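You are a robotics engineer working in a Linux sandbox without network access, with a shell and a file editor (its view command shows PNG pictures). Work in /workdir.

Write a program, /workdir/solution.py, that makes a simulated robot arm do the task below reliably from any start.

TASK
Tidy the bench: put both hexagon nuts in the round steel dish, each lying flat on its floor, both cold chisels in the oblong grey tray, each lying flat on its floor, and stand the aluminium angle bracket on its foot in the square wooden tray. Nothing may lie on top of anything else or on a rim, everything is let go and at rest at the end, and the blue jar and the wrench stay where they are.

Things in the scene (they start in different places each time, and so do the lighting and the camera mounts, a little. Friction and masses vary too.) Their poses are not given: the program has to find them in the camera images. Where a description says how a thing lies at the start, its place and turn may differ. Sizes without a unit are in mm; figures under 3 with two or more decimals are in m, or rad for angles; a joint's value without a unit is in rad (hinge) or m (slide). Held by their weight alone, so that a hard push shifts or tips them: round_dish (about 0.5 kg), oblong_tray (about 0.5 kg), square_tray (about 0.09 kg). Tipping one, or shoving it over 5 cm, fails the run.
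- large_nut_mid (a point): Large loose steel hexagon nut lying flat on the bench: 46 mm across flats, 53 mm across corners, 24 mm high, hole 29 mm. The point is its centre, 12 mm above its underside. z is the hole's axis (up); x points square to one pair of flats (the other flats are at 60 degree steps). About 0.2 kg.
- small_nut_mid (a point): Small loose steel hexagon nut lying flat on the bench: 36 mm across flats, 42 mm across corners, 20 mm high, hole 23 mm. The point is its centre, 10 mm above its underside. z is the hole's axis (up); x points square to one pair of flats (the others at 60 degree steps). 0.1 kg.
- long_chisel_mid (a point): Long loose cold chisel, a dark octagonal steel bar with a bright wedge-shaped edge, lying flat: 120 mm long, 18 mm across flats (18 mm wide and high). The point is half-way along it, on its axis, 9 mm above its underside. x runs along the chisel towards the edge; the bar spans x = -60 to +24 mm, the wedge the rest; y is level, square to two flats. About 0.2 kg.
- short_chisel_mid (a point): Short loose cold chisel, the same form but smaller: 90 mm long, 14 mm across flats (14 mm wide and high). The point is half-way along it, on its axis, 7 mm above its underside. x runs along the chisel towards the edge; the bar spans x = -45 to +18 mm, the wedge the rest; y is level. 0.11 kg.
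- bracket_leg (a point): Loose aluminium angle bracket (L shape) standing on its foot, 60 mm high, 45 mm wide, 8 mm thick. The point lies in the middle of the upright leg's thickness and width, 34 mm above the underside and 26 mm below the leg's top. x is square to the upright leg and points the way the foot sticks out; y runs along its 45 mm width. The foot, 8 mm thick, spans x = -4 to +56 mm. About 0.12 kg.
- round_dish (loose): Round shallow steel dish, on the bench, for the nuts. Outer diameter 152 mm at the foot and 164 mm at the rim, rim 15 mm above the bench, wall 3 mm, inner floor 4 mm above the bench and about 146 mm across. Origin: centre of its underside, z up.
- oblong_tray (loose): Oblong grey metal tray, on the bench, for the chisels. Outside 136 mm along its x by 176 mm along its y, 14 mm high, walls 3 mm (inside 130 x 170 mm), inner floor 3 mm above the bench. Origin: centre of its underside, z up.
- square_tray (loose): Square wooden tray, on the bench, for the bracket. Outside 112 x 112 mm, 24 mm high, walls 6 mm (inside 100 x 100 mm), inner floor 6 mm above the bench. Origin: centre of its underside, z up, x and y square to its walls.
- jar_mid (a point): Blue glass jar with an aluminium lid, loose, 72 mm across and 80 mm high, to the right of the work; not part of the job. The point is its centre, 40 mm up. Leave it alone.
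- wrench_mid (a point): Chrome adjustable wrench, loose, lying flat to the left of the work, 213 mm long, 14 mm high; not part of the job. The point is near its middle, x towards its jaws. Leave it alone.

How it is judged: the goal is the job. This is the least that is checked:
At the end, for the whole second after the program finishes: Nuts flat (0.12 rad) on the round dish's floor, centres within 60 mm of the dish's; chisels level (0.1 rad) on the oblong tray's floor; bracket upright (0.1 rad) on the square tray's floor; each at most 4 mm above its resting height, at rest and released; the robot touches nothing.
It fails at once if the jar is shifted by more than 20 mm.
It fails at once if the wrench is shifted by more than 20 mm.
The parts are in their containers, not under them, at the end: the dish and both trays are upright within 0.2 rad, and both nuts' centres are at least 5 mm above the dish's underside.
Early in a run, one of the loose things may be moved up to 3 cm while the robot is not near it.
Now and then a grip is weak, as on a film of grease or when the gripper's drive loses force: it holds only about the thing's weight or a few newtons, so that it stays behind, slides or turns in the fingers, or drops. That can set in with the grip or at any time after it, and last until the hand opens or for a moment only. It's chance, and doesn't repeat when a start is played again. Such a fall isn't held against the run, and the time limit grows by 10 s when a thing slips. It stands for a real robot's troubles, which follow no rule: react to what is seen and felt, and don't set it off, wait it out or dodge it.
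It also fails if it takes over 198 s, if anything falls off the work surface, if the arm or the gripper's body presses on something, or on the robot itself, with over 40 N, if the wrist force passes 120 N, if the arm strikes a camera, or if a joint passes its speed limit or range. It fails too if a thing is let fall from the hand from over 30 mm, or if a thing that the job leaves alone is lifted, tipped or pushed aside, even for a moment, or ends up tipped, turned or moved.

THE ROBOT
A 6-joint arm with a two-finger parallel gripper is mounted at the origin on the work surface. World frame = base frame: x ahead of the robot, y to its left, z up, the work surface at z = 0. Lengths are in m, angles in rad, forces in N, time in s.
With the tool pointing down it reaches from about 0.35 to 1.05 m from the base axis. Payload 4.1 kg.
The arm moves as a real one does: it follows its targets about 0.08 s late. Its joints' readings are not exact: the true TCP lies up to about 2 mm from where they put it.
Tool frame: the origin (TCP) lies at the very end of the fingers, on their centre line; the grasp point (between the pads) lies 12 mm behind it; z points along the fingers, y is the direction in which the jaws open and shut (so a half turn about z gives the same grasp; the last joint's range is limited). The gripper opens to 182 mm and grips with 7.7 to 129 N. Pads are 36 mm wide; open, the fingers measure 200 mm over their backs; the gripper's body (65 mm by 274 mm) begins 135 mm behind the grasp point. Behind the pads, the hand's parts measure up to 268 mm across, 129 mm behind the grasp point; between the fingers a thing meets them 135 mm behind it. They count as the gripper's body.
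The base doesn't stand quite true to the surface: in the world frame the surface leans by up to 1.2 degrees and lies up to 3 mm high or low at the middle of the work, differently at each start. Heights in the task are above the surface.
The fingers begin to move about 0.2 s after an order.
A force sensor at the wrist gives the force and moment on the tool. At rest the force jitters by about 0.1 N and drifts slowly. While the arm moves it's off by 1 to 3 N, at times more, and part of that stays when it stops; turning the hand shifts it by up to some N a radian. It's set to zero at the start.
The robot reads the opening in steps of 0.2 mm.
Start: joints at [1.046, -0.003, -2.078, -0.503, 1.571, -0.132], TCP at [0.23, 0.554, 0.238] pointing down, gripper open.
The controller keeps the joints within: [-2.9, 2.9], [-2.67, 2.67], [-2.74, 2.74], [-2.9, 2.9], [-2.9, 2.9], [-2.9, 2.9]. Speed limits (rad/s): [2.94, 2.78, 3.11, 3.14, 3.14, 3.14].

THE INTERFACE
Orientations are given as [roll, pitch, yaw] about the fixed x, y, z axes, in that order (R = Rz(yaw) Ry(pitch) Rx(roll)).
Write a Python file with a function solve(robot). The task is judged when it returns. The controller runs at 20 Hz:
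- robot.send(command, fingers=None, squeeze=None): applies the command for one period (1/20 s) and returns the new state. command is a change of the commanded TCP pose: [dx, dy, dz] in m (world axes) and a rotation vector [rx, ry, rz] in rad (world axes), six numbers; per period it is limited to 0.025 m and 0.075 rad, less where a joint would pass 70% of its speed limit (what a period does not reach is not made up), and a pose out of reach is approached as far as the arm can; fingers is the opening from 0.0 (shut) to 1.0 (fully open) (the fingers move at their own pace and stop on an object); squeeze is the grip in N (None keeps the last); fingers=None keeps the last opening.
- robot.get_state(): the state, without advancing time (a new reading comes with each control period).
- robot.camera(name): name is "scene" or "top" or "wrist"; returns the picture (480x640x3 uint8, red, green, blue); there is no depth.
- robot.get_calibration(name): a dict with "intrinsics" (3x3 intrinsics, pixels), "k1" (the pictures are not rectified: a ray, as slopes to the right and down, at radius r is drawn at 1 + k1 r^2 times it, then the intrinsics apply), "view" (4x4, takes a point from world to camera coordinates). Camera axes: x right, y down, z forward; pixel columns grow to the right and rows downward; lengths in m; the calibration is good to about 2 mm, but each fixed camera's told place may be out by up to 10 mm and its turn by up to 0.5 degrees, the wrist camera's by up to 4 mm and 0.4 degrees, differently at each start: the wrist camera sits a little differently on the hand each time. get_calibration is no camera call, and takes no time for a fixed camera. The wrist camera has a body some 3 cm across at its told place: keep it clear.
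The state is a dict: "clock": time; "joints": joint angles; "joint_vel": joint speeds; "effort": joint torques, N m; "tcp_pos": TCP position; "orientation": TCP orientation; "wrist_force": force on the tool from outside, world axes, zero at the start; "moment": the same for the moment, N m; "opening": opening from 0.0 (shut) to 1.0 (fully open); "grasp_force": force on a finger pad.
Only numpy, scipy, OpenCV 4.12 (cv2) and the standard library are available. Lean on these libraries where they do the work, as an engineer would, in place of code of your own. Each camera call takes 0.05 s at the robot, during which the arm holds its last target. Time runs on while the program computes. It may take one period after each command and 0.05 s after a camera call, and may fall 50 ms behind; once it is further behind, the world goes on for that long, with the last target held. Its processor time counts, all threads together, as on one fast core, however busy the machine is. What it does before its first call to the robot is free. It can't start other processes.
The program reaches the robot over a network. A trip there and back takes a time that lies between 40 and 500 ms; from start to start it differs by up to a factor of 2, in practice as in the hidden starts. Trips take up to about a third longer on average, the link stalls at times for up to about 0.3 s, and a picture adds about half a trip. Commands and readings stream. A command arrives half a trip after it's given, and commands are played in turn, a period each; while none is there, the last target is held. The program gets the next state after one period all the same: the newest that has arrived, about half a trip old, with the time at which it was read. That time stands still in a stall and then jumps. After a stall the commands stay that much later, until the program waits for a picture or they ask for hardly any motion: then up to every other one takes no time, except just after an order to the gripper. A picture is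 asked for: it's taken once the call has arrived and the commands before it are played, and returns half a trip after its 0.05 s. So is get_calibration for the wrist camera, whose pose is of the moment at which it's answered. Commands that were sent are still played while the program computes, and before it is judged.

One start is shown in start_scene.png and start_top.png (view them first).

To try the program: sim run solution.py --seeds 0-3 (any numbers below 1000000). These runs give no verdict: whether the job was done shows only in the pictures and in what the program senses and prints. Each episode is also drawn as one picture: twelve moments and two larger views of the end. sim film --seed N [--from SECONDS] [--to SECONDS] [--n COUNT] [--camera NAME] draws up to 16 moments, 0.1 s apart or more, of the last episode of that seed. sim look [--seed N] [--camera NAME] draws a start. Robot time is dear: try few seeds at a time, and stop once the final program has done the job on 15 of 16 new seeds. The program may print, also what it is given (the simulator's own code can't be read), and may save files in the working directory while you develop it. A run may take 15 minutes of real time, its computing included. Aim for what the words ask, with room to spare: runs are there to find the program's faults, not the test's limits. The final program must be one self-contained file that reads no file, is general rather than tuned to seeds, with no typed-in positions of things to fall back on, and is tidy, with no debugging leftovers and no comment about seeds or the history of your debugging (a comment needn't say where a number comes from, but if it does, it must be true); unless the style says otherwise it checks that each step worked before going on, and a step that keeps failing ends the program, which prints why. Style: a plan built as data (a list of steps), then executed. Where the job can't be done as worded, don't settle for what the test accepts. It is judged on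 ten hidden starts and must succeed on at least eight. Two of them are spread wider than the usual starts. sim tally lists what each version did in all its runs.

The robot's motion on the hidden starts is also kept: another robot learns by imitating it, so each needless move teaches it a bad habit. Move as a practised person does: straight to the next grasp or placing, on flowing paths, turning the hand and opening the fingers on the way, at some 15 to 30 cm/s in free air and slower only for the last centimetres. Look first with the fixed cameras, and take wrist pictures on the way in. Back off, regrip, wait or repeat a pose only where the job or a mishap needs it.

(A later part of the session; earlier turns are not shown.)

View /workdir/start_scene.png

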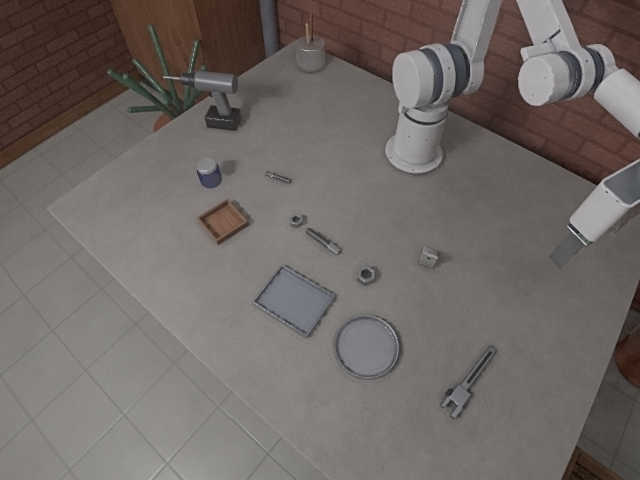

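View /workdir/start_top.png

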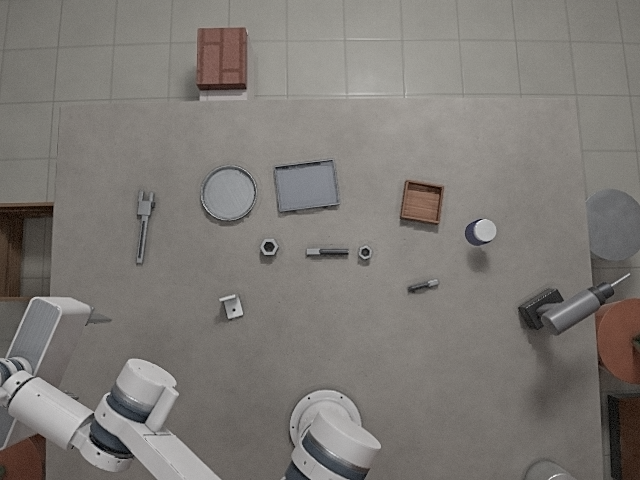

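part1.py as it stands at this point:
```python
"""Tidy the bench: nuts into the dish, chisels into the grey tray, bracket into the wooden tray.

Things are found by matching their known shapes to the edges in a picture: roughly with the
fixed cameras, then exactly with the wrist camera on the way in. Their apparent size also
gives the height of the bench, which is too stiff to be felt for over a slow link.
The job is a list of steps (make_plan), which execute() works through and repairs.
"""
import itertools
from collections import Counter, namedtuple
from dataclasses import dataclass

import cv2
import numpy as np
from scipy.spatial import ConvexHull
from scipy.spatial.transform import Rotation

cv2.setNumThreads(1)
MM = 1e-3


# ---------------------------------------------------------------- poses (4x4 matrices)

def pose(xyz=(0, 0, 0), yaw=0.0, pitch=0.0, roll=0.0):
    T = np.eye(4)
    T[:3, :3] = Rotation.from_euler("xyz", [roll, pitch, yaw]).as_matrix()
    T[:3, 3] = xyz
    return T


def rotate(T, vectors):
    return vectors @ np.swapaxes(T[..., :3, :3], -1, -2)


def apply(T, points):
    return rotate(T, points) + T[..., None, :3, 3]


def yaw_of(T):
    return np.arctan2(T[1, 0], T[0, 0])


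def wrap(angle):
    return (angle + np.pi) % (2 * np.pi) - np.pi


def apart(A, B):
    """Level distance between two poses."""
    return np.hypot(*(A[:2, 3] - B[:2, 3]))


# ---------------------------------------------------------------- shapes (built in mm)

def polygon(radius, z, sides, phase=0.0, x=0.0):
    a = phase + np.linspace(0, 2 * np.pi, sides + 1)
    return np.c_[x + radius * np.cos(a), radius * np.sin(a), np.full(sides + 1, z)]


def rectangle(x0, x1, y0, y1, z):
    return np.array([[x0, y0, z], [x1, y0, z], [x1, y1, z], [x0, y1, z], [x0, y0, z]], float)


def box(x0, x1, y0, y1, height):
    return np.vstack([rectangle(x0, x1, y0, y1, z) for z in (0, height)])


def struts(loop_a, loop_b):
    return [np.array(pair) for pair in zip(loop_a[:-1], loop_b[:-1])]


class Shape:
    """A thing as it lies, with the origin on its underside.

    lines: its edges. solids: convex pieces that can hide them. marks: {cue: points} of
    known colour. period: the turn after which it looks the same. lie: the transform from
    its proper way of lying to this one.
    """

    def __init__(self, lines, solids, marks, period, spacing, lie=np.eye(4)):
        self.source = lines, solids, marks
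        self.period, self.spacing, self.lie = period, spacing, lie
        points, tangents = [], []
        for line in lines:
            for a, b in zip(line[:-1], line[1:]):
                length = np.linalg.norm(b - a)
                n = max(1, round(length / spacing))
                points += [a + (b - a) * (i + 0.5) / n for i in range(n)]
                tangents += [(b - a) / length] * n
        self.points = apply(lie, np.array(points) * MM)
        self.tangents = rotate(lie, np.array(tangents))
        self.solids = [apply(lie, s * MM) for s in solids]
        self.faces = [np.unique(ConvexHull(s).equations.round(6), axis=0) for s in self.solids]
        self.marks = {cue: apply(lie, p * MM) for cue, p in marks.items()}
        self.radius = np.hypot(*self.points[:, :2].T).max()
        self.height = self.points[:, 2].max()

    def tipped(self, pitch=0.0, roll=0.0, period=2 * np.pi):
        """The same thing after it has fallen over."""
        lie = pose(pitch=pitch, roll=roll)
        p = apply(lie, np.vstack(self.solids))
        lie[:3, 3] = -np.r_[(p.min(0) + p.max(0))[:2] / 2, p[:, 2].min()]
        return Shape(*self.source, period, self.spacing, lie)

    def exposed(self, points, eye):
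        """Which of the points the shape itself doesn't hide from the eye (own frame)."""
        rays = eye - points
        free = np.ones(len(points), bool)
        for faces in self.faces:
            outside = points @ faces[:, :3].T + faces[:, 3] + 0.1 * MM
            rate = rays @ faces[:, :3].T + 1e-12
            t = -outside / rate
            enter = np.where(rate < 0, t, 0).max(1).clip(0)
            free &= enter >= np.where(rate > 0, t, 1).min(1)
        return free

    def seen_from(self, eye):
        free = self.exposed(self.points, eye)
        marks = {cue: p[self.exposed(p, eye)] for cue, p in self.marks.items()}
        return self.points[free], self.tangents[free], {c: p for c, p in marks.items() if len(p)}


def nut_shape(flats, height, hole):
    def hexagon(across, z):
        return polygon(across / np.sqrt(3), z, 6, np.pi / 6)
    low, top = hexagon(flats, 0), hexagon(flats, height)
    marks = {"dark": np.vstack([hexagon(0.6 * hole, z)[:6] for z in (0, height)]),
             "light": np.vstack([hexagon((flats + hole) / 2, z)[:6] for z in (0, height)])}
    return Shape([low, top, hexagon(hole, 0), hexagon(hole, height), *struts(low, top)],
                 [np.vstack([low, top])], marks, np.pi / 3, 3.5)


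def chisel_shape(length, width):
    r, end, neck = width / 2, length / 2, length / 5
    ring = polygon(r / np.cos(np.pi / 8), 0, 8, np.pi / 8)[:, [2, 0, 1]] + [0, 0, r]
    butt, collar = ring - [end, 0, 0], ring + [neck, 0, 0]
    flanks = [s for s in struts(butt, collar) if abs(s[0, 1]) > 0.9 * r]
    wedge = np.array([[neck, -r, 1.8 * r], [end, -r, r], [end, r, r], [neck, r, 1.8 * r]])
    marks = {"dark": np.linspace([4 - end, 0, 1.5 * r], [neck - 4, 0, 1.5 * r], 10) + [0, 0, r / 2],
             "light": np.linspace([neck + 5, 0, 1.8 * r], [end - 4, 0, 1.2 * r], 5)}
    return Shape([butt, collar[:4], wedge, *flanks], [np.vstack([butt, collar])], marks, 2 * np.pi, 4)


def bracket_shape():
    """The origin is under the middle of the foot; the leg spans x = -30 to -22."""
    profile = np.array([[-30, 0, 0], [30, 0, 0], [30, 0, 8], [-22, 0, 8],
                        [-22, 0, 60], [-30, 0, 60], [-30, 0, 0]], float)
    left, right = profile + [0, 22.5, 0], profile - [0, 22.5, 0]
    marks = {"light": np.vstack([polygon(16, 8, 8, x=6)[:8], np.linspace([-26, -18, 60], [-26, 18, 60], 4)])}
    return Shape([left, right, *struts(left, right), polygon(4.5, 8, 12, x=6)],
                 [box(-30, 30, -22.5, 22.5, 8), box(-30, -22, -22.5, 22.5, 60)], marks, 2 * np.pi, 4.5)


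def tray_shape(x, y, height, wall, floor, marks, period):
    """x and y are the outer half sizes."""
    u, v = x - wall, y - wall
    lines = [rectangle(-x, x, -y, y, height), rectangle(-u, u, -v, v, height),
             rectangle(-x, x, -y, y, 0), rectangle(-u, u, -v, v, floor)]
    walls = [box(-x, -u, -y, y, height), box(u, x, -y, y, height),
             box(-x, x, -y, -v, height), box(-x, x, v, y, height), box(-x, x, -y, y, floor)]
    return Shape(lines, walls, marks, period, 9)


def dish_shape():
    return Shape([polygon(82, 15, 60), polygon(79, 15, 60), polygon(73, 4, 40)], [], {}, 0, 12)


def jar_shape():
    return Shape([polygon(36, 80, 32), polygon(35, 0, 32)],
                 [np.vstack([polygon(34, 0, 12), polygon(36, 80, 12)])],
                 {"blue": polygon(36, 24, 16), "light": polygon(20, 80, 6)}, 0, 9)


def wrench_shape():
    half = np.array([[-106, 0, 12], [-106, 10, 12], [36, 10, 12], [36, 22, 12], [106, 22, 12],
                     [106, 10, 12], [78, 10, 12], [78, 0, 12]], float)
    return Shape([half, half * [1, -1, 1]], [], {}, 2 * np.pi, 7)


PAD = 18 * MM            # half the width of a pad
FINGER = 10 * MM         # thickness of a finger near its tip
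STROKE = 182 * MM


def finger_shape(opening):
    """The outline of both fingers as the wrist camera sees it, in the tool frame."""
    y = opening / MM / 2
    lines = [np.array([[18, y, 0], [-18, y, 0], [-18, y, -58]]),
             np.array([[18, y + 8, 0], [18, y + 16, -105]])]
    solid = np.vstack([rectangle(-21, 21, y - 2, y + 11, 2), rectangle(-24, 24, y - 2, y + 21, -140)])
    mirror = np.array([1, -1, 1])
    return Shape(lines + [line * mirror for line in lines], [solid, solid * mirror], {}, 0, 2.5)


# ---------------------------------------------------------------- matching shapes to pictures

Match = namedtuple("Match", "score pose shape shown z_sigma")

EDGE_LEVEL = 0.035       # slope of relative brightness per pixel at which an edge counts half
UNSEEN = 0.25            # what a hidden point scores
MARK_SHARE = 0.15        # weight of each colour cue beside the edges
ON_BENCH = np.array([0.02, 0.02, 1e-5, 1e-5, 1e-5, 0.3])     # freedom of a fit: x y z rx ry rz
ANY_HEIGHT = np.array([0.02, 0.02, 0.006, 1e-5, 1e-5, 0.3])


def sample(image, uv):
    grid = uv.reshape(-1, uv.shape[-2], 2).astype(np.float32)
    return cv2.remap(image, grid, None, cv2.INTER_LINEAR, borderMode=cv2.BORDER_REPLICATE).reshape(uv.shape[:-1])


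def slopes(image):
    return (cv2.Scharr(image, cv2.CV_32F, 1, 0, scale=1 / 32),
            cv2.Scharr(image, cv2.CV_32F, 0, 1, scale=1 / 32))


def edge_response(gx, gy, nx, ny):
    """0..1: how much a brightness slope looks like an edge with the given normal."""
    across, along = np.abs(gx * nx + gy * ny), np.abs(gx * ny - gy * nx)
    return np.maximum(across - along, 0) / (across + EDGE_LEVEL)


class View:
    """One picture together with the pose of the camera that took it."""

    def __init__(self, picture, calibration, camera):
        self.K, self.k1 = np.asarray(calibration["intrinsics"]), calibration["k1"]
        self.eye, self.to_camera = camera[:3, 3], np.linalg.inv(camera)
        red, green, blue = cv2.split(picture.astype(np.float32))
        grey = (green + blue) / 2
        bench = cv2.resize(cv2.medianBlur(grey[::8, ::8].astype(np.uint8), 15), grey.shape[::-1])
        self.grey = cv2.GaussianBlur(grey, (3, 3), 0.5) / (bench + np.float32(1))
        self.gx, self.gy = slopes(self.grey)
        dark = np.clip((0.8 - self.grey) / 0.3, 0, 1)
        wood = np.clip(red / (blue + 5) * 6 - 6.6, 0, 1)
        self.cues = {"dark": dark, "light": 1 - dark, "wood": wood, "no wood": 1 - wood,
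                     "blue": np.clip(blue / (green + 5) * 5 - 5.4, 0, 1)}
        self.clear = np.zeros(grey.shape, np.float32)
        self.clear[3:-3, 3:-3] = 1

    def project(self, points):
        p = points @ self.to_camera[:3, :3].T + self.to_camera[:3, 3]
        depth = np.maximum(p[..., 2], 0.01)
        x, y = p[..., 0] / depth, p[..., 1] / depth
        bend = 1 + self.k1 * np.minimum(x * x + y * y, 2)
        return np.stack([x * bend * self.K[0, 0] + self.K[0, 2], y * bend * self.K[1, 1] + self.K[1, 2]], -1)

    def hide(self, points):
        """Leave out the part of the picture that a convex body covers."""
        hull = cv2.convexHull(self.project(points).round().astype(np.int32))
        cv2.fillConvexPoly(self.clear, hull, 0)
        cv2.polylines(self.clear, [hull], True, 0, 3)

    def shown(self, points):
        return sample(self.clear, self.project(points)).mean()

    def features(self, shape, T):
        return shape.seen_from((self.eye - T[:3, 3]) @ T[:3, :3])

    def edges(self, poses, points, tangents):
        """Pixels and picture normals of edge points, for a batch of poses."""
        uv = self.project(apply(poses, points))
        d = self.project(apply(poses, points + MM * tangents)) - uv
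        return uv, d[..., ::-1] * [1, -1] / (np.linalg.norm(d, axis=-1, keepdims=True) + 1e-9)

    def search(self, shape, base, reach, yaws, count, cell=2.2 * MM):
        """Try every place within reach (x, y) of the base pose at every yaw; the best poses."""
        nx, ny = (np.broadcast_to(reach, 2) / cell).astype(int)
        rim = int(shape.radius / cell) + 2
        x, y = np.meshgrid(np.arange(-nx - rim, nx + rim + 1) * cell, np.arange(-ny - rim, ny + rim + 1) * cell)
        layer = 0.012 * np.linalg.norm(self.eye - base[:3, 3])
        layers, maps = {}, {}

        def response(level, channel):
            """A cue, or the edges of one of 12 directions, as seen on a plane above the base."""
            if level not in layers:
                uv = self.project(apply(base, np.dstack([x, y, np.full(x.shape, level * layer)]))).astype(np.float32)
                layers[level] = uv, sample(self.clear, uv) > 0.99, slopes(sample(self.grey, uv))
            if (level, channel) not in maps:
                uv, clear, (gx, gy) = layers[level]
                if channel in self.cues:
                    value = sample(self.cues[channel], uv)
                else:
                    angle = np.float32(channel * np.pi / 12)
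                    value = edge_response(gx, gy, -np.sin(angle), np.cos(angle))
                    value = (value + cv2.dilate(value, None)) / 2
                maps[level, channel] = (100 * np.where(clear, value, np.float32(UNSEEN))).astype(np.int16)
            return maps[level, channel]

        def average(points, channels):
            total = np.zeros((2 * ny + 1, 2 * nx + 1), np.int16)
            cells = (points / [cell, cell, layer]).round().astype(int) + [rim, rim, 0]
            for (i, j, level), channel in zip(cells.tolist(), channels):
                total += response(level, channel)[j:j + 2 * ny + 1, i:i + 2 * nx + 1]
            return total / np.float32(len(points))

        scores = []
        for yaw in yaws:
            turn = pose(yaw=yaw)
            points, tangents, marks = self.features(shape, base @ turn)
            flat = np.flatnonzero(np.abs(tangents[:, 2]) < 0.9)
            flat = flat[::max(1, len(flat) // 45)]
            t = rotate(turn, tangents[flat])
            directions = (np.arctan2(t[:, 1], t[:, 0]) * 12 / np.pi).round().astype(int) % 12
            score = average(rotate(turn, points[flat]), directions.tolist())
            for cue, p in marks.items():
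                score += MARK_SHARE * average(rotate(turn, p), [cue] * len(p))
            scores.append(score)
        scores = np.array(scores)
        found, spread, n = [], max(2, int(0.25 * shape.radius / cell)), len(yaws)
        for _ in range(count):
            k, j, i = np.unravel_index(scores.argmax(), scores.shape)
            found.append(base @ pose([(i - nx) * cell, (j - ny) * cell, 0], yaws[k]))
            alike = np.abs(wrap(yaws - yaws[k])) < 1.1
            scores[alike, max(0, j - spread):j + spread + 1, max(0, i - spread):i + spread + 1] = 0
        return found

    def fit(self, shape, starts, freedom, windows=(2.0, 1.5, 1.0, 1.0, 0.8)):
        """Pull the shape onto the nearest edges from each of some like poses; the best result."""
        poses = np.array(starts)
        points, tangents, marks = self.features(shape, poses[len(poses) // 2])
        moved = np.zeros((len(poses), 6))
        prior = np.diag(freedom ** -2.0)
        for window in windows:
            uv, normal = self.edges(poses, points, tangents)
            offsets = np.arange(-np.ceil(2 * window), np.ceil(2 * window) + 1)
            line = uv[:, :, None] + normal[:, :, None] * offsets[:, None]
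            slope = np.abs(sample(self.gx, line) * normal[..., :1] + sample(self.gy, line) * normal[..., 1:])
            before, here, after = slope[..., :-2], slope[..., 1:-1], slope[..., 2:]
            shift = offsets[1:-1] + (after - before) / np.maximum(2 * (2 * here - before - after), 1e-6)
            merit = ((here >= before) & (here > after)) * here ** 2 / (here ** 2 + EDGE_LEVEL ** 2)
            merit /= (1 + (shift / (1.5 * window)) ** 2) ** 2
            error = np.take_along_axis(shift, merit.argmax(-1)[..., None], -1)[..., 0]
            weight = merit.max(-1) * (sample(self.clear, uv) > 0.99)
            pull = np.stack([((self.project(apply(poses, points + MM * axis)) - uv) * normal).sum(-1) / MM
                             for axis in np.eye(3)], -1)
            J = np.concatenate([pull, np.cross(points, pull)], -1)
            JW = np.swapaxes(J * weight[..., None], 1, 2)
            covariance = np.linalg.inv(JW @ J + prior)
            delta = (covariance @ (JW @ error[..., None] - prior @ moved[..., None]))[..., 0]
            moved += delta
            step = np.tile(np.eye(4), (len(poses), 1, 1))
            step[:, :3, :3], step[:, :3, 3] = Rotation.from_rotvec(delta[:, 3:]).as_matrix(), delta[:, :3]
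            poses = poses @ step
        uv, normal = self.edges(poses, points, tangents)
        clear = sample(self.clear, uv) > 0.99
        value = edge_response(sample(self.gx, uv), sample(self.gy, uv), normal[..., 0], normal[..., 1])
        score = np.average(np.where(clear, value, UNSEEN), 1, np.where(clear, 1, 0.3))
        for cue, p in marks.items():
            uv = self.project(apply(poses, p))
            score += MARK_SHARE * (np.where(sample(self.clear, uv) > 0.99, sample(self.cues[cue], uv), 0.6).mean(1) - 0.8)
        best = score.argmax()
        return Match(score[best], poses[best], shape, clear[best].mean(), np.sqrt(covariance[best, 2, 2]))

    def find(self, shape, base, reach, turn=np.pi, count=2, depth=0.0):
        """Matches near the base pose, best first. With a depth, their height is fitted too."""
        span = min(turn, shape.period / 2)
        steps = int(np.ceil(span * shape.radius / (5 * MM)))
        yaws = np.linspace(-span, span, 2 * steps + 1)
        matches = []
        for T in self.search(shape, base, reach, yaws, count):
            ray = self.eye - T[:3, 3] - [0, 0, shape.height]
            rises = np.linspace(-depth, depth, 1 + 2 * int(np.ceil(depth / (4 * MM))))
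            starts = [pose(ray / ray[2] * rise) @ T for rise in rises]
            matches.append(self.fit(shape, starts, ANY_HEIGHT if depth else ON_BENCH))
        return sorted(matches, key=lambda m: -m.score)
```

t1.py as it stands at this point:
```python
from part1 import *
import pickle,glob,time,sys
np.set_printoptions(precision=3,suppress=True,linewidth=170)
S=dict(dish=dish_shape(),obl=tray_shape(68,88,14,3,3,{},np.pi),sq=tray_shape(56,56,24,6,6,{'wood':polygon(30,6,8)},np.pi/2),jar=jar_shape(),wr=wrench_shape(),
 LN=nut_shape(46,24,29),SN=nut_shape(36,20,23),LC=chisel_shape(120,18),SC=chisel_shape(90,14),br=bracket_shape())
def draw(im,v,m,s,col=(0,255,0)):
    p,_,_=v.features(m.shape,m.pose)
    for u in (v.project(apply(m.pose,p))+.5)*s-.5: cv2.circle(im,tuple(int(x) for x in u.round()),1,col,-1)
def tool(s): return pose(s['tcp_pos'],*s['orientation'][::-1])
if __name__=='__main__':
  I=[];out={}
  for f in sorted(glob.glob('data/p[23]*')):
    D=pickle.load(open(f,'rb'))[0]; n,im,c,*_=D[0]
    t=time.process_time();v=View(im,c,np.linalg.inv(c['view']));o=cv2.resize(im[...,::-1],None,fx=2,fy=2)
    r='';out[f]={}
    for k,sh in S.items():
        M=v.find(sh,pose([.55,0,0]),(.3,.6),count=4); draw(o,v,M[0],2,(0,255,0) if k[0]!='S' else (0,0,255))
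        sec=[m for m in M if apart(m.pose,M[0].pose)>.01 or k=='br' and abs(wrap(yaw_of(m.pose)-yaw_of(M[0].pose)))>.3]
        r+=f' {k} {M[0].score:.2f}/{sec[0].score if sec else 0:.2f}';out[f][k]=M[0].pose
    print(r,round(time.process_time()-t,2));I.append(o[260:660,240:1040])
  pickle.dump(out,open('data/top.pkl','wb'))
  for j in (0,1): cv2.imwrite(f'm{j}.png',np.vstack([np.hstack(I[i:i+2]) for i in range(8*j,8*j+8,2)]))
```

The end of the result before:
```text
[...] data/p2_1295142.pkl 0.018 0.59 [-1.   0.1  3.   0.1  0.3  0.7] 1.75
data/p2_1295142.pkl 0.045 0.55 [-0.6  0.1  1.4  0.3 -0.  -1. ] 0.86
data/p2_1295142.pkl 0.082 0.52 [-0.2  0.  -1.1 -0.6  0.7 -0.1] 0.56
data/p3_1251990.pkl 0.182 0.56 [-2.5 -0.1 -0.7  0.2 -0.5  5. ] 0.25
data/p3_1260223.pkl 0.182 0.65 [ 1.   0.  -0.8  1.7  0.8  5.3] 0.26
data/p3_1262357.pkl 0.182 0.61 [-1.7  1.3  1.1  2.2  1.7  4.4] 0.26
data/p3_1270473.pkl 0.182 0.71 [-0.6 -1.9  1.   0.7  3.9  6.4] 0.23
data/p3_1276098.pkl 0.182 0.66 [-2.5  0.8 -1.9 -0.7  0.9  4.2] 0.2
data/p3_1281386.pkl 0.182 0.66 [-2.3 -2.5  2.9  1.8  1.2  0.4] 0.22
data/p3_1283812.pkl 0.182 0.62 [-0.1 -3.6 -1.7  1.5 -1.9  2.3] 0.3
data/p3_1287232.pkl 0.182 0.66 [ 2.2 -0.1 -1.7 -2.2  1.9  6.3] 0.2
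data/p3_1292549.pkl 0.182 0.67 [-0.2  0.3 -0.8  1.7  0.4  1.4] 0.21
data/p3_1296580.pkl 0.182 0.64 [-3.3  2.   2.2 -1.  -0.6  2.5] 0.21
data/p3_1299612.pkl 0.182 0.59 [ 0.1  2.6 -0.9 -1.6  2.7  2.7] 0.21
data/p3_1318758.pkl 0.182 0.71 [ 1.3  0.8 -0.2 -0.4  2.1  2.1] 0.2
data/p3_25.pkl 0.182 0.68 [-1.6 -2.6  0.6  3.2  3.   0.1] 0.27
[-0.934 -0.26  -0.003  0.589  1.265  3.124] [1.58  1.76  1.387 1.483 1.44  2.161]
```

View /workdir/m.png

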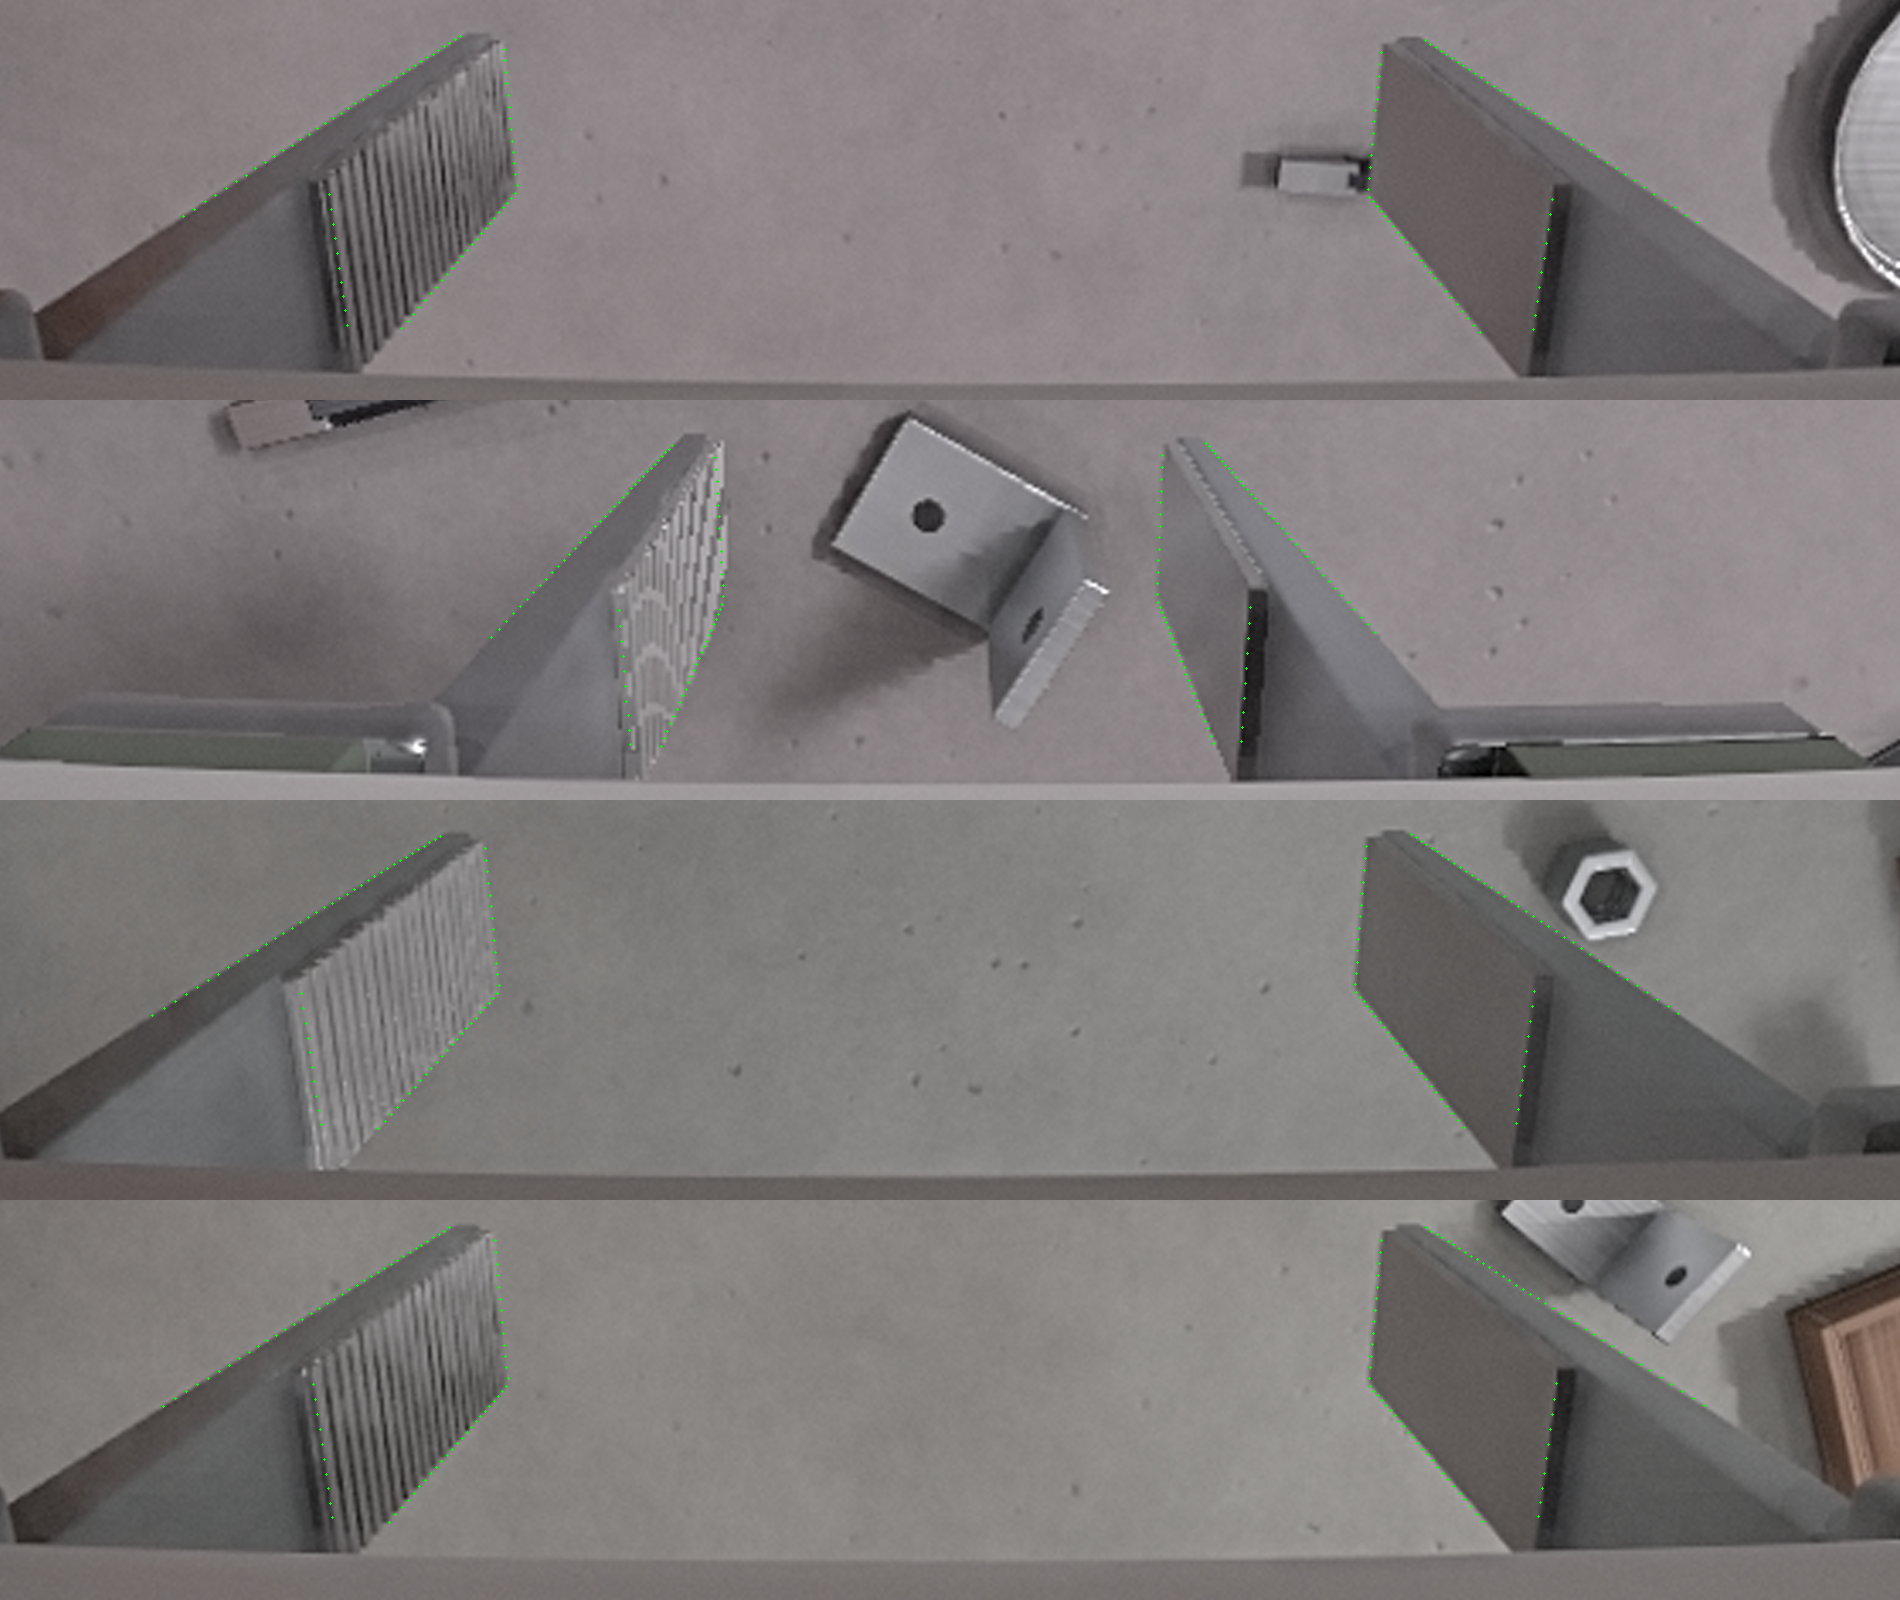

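```bash
cd /workdir; python3 - <<'E'
s=open('part1.py').read()
a=s.index('def finger_shape');b=s.index('# ---------------------------------------------------------------- matching')
s=s[:a]+'''MIRROR = np.array([1, -1, 1])


def finger_shape(opening):
    """The outline of the pads and the fingers' backs in the wrist camera, in the tool frame."""
    y = opening / MM / 2
    lines = [np.array([[16, y, -2], [-17, y, -2], [-17, y, -62]]),
             np.array([[18, y + 8, -3], [18, y + 12.8, -95]])]
    smooth_pad_root = np.array([[16, y, -78], [-8, y, -78]])
    return Shape([*lines, *(line * MIRROR for line in lines), smooth_pad_root], [], {}, 0, 2.5)


def hand_solids(opening):
    """The parts of the hand that block the wrist camera's view, in the tool frame."""
    y = opening / MM / 2
    finger = np.vstack([rectangle(-18, 18, y - 0.5, y + 8, 0), rectangle(-18, 18, y - 0.5, y + 15, -135)])
    slide = rectangle(-10, 26, y + 8, y + 62, -125)
    body = [rectangle(-65, 35, v, v + 60, -147) for v in range(-150, 150, 60)]
    return [s * MM for s in (finger, finger * MIRROR, slide, slide * MIRROR, *body)]


'''+s[b:]
s=s.replace("STROKE = 182 * MM\n\n\nMIRROR","STROKE = 182 * MM\nMIRROR")
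s=s.replace('''def dish_shape''','''def wooden_tray_shape():
    def ring(r, z):
        return np.array([p for s in (-r, r) for t in (-35, 0, 35) for p in ([s, t, z], [t, s, z])], float)
    return tray_shape(56, 56, 24, 6, 6, {"wood": ring(51, 24), "no wood": ring(65, 14)}, np.pi / 2)


def dish_shape''')
open('part1.py','w').write(s)
s=open('t1.py').read()
s=s.replace("tray_shape(56,56,24,6,6,{'wood':polygon(30,6,8)},np.pi/2)","wooden_tray_shape()").replace("count=4); draw","count=4); v.hide(apply(M[0].pose,sh.points)); draw")
open('t1.py','w').write(s)
E
cat > t4.py <<'E'
from t1 import *
top=pickle.load(open('data/top.pkl','rb'));I=[];R={}
st=[pose(np.array(p)*MM) for p in itertools.product((-2.5,0,2.5),repeat=3)]
for f in sorted(glob.glob('data/p2*')):
  D,L,Tz=pickle.load(open(f,'rb'));Tz=np.array(Tz);pl=np.linalg.solve(np.c_[Tz[:,:2],np.ones(3)],Tz[:,2])
  n,im,c,s,_=D[2];H=np.linalg.inv(c['view']@tool(s))
  H=np.linalg.inv(View(im,c,H).fit(finger_shape(s['opening']*STROKE),st,np.full(6,.003)).pose)@H
  for i,(n,im,c,s1,s) in enumerate(D):
    if n!='wrist':continue
    v=View(im,c,tool(s)@H)
    for b in hand_solids(s['opening']*STROKE): v.hide(apply(tool(s),b))
    o=im[...,::-1].copy();o[v.clear<1,2]=200;o=cv2.resize(o,None,fx=1.5,fy=1.5)
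    for k,sh in S.items():
      T=top[f][k]
      if v.shown(apply(T,sh.points))<.5: continue
      t=time.process_time();M=v.find(sh,T,.045,.2,2,.012);m=M[0];t=time.process_time()-t
      e=(m.pose[2,3]-pl@[*m.pose[:2,3],1])*1e3;draw(o,v,m,1.5)
      R.setdefault(k,[]).append(f'{f[-8:]} {i} {k} sc {m.score:.2f}/{M[1].score:.2f} shown {m.shown:.2f} ez {e:5.1f} sig {m.z_sigma*1e3:.2f} d {((m.pose-T)[:2,3]*1e3).round(1)} {wrap(yaw_of(m.pose)-yaw_of(T)):.2f} t {t:.3f}')
    if i in(3,5,6):I.append(o[:570])
for k in R: print('\n'.join(R[k]))
cv2.imwrite('m.png',np.vstack([np.hstack(I[i:i+2]) for i in (0,2,6)]))
E
export OMP_NUM_THREADS=1; python3 t1.py; python3 t4.py
```

View /workdir/m.png

```text
 dish 0.56/0.40 obl 0.51/0.38 sq 0.53/0.41 jar 0.48/0.22 wr 0.50/0.43 LN 0.53/0.39 SN 0.50/0.00 LC 0.64/0.54 SC 0.71/0.57 br 0.47/0.41 1.39
 dish 0.56/0.34 obl 0.62/0.34 sq 0.65/0.37 jar 0.43/0.18 wr 0.69/0.49 LN 0.64/0.35 SN 0.61/0.00 LC 0.57/0.57 SC 0.54/0.53 br 0.64/0.40 1.26
 dish 0.64/0.42 obl 0.51/0.41 sq 0.64/0.40 jar 0.47/0.27 wr 0.49/0.44 LN 0.58/0.27 SN 0.52/0.24 LC 0.59/0.55 SC 0.63/0.51 br 0.40/0.37 1.27
 dish 0.59/0.38 obl 0.64/0.40 sq 0.62/0.40 jar 0.46/0.33 wr 0.66/0.46 LN 0.59/0.23 SN 0.42/0.00 LC 0.65/0.53 SC 0.69/0.54 br 0.43/0.43 1.23
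 dish 0.58/0.45 obl 0.63/0.42 sq 0.57/0.38 jar 0.45/0.24 wr 0.73/0.48 LN 0.65/0.21 SN 0.56/0.00 LC 0.65/0.55 SC 0.69/0.57 br 0.48/0.45 1.34
 dish 0.64/0.48 obl 0.63/0.36 sq 0.64/0.39 jar 0.43/0.18 wr 0.65/0.44 LN 0.64/0.36 SN 0.56/0.00 LC 0.74/0.61 SC 0.54/0.40 br 0.40/0.33 1.33
 dish 0.55/0.45 obl 0.62/0.43 sq 0.60/0.45 jar 0.47/0.23 wr 0.59/0.44 LN 0.65/0.30 SN 0.57/0.00 LC 0.67/0.57 SC 0.63/0.48 br 0.53/0.45 1.31
 dish 0.60/0.44 obl 0.64/0.39 sq 0.56/0.37 jar 0.42/0.23 wr 0.58/0.40 LN 0.63/0.27 SN 0.60/0.00 LC 0.56/0.53 SC 0.62/0.53 br 0.50/0.35 1.26
 dish 0.54/0.43 obl 0.51/0.38 sq 0.54/0.43 jar 0.48/0.20 wr 0.53/0.46 LN 0.63/0.26 SN 0.52/0.28 LC 0.58/0.45 SC 0.59/0.45 br 0.48/0.46 1.3
 dish 0.54/0.46 obl 0.65/0.38 sq 0.58/0.45 jar 0.39/0.32 wr 0.55/0.41 LN 0.67/0.30 SN 0.63/0.00 LC 0.52/0.47 SC 0.66/0.50 br 0.42/0.37 1.33
 dish 0.56/0.41 obl 0.55/0.42 sq 0.56/0.46 jar 0.43/0.30 wr 0.47/0.39 LN 0.48/0.31 SN 0.53/0.00 LC 0.65/0.53 SC 0.67/0.53 br 0.47/0.43 1.28
 dish 0.54/0.42 obl 0.57/0.39 sq 0.52/0.37 jar 0.47/0.24 wr 0.65/0.47 LN 0.63/0.28 SN 0.55/0.00 LC 0.65/0.49 SC 0.70/0.50 br 0.50/0.46 1.25
 dish 0.56/0.44 obl 0.60/0.40 sq 0.62/0.41 jar 0.48/0.20 wr 0.59/0.45 LN 0.73/0.29 SN 0.64/0.00 LC 0.52/0.50 SC 0.54/0.44 br 0.50/0.46 1.4
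 dish 0.53/0.39 obl 0.55/0.39 sq 0.58/0.44 jar 0.41/0.24 wr 0.60/0.46 LN 0.71/0.27 SN 0.55/0.00 LC 0.55/0.43 SC 0.44/0.40 br 0.52/0.44 1.29
 dish 0.57/0.40 obl 0.53/0.34 sq 0.55/0.36 jar 0.45/0.21 wr 0.46/0.42 LN 0.66/0.26 SN 0.53/0.00 LC 0.70/0.61 SC 0.61/0.52 br 0.54/0.53 1.31
 dish 0.57/0.47 obl 0.66/0.42 sq 0.60/0.39 jar 0.44/0.24 wr 0.66/0.44 LN 0.60/0.24 SN 0.56/0.00 LC 0.57/0.50 SC 0.64/0.53 br 0.54/0.50 1.23
6977.pkl 2 wr sc 0.65/0.52 shown 1.00 ez -16.5 sig 4.50 d [ 7.4 -6.9] -0.03 t 0.013
6977.pkl 3 wr sc 0.49/0.34 shown 0.74 ez -13.7 sig 1.95 d [-7.5  0.4] -0.03 t 0.012
6977.pkl 9 wr sc 0.49/0.32 shown 0.79 ez -16.8 sig 2.94 d [-15.3   7.6] 0.01 t 0.012
0841.pkl 2 wr sc 0.64/0.38 shown 1.00 ez  -5.0 sig 2.54 d [ 14.  -10.1] 0.00 t 0.013
0841.pkl 9 wr sc 0.51/0.42 shown 0.88 ez -14.1 sig 1.83 d [1.3 3.7] -0.04 t 0.011
5142.pkl 2 wr sc 0.62/0.45 shown 1.00 ez   0.7 sig 2.55 d [ 2.6 11.8] -0.03 t 0.013
5142.pkl 3 wr sc 0.53/0.50 shown 0.54 ez -14.6 sig 2.87 d [-3.1 14.5] -0.02 t 0.012
5142.pkl 9 wr sc 0.54/0.48 shown 0.53 ez  -4.8 sig 4.14 d [-2.8  9.4] -0.04 t 0.013
6977.pkl 3 dish sc 0.52/0.26 shown 1.00 ez -10.6 sig 0.63 d [-3.7 -7.5] 0.00 t 0.015
6977.pkl 4 dish sc 0.48/0.25 shown 0.89 ez  -3.2 sig 0.58 d [-9.8 -7.5] 0.01 t 0.015
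6977.pkl 8 dish sc 0.43/0.29 shown 0.53 ez  -3.1 sig 1.33 d [-12.9 -11.9] -0.00 t 0.014
6977.pkl 9 dish sc 0.54/0.24 shown 0.87 ez   1.2 sig 0.49 d [-6.6 -2.9] 0.01 t 0.015
0841.pkl 5 dish sc 0.50/0.26 shown 0.71 ez   5.6 sig 0.65 d [ 10.3 -14. ] -0.00 t 0.015
0841.pkl 7 dish sc 0.50/0.26 shown 1.00 ez  -3.4 sig 0.58 d [  8.  -13.1] -0.00 t 0.014
0841.pkl 8 dish sc 0.59/0.27 shown 1.00 ez   2.4 sig 0.44 d [  9.7 -13.9] 0.02 t 0.014
0841.pkl 9 dish sc 0.53/0.31 shown 0.59 ez   1.7 sig 1.00 d [  9.8 -12.6] -0.00 t 0.015
5142.pkl 4 dish sc 0.53/0.23 shown 0.95 ez   3.5 sig 0.48 d [-0.8  4.7] -0.01 t 0.015
5142.pkl 5 dish sc 0.55/0.31 shown 0.49 ez   2.8 sig 1.28 d [2.7 4.3] 0.00 t 0.015
5142.pkl 8 dish sc 0.39/0.25 shown 0.49 ez  -3.1 sig 1.20 d [2.2 4.2] 0.00 t 0.015
6977.pkl 3 SC sc 0.55/0.42 shown 1.00 ez  -4.8 sig 3.23 d [-9.  -9.9] -0.00 t 0.013
0841.pkl 4 SC sc 0.38/0.32 shown 1.00 ez   7.9 sig 2.75 d [ 35.6 -22.1] 0.14 t 0.013
5142.pkl 3 SC sc 0.63/0.47 shown 1.00 ez  -1.7 sig 2.59 d [2.7 5. ] 0.01 t 0.013
6977.pkl 3 br sc 0.43/0.22 shown 0.95 ez  16.7 sig 1.62 d [-2.3  4.3] 0.09 t 0.016
0841.pkl 4 br sc 0.64/0.34 shown 1.00 ez  -9.7 sig 1.16 d [ 5. -7.] -0.01 t 0.014
5142.pkl 2 br sc 0.55/0.48 shown 1.00 ez  -3.6 sig 2.14 d [ 6.  -0.9] -0.06 t 0.015
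5142.pkl 3 br sc 0.46/0.33 shown 1.00 ez  -7.2 sig 2.11 d [2.  3.3] -0.01 t 0.015
6977.pkl 4 LN sc 0.70/0.34 shown 1.00 ez  -4.7 sig 1.55 d [-9.3 -5.4] -0.06 t 0.013
6977.pkl 5 LN sc 0.59/0.21 shown 0.76 ez  -3.6 sig 2.02 d [-6.1 -4.7] -0.07 t 0.013
0841.pkl 6 LN sc 0.62/0.25 shown 1.00 ez  -5.1 sig 1.63 d [ -3.5 -32.6] -0.01 t 0.012
5142.pkl 4 LN sc 0.71/0.31 shown 1.00 ez  -5.3 sig 1.55 d [-22.9   6.1] -0.00 t 0.013
5142.pkl 5 LN sc 0.62/0.25 shown 0.97 ez  -4.8 sig 1.67 d [-19.3   5.8] -0.00 t 0.013
6977.pkl 4 SN sc 0.74/0.25 shown 1.00 ez  -4.9 sig 2.13 d [-10.1  -7.8] -0.14 t 0.011
6977.pkl 5 SN sc 0.62/0.29 shown 0.92 ez  -5.5 sig 2.58 d [-7.3 -7.5] -0.14 t 0.011
0841.pkl 2 SN sc 0.71/0.36 shown 0.93 ez   0.7 sig 3.63 d [  8.2 -11. ] 0.02 t 0.012
0841.pkl 3 SN sc 0.72/0.32 shown 1.00 ez  -5.5 sig 2.03 d [  6.2 -11.2] 0.02 t 0.011
5142.pkl 6 SN sc 0.51/0.23 shown 0.70 ez  -8.0 sig 3.14 d [-3.2  7.7] 0.05 t 0.011
6977.pkl 5 obl sc 0.66/0.35 shown 1.00 ez   0.6 sig 0.38 d [ 6.3 25.9] -0.01 t 0.023
6977.pkl 6 obl sc 0.56/0.23 shown 0.58 ez  -2.6 sig 0.94 d [ 4.6 29.9] -0.01 t 0.022
6977.pkl 7 obl sc 0.56/0.22 shown 0.57 ez   6.4 sig 0.66 d [ 5.  20.4] -0.02 t 0.022
6977.pkl 8 obl sc 0.58/0.28 shown 0.91 ez  -7.8 sig 0.45 d [ 1.2 31. ] -0.01 t 0.023
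0841.pkl 5 obl sc 0.46/0.28 shown 0.57 ez  14.1 sig 0.91 d [ 6.2 -7.6] -0.00 t 0.023
0841.pkl 6 obl sc 0.60/0.33 shown 0.99 ez  -0.5 sig 0.40 d [  5.9 -16. ] -0.01 t 0.022
0841.pkl 7 obl sc 0.61/0.30 shown 0.88 ez   8.9 sig 0.43 d [ 10.1 -19.7] -0.01 t 0.023
0841.pkl 8 obl sc 0.59/0.41 shown 0.61 ez  -5.8 sig 0.73 d [  8.5 -19. ] -0.00 t 0.022
5142.pkl 6 obl sc 0.64/0.36 shown 0.73 ez  -1.1 sig 0.54 d [-1.2  3.1] -0.00 t 0.023
5142.pkl 7 obl sc 0.55/0.33 shown 0.95 ez  11.0 sig 0.51 d [-3.8  6.9] -0.01 t 0.023
6977.pkl 6 sq sc 0.58/0.33 shown 0.85 ez  -8.4 sig 0.89 d [-5.2 -5.2] -0.01 t 0.020
6977.pkl 7 sq sc 0.55/0.36 shown 1.00 ez   0.8 sig 0.78 d [-11.   -3.4] -0.00 t 0.021
0841.pkl 3 sq sc 0.66/0.34 shown 1.00 ez  -0.1 sig 0.62 d [ 14.1 -10.4] 0.02 t 0.022
0841.pkl 4 sq sc 0.57/0.27 shown 0.96 ez  -2.3 sig 0.73 d [11.5 -8.5] 0.01 t 0.021
0841.pkl 8 sq sc 0.49/0.27 shown 0.70 ez -18.8 sig 1.13 d [5.1 2.1] 0.01 t 0.021
0841.pkl 9 sq sc 0.52/0.35 shown 0.96 ez  -2.4 sig 0.72 d [15.9 -9.4] 0.01 t 0.020
5142.pkl 3 sq sc 0.74/0.42 shown 0.98 ez  -1.9 sig 0.56 d [0.9 3. ] -0.00 t 0.022
5142.pkl 4 sq sc 0.68/0.35 shown 0.90 ez  -0.9 sig 0.67 d [-2.6  4.7] 0.01 t 0.021
5142.pkl 8 sq sc 0.55/0.36 shown 0.53 ez  -1.0 sig 1.64 d [-2.4  5.7] 0.01 t 0.023
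5142.pkl 9 sq sc 0.61/0.40 shown 0.80 ez  -0.7 sig 0.83 d [-3.5  5.3] 0.00 t 0.022
6977.pkl 6 LC sc 0.67/0.50 shown 1.00 ez  -2.6 sig 1.73 d [-6.  -4.7] 0.00 t 0.016
0841.pkl 4 LC sc 0.62/0.48 shown 1.00 ez   1.5 sig 1.60 d [  7.  -13.4] 0.01 t 0.015
0841.pkl 5 LC sc 0.68/0.57 shown 1.00 ez   2.6 sig 1.70 d [  9.1 -14.1] 0.02 t 0.015
5142.pkl 4 LC sc 0.43/0.38 shown 0.88 ez   2.4 sig 2.49 d [-2.   8.3] -0.07 t 0.015
5142.pkl 5 LC sc 0.69/0.51 shown 1.00 ez -11.8 sig 1.99 d [-1.3  6.2] 0.02 t 0.015
6977.pkl 7 jar sc 0.51/0.15 shown 0.55 ez  15.9 sig 2.20 d [-2.1  0.5] -0.00 t 0.009
0841.pkl 7 jar sc 0.40/0.09 shown 0.65 ez  11.9 sig 2.12 d [  8.5 -12.3] 0.00 t 0.009
5142.pkl 6 jar sc 0.35/0.19 shown 1.00 ez   1.5 sig 2.14 d [-2.5 11. ] -0.00 t 0.010
```

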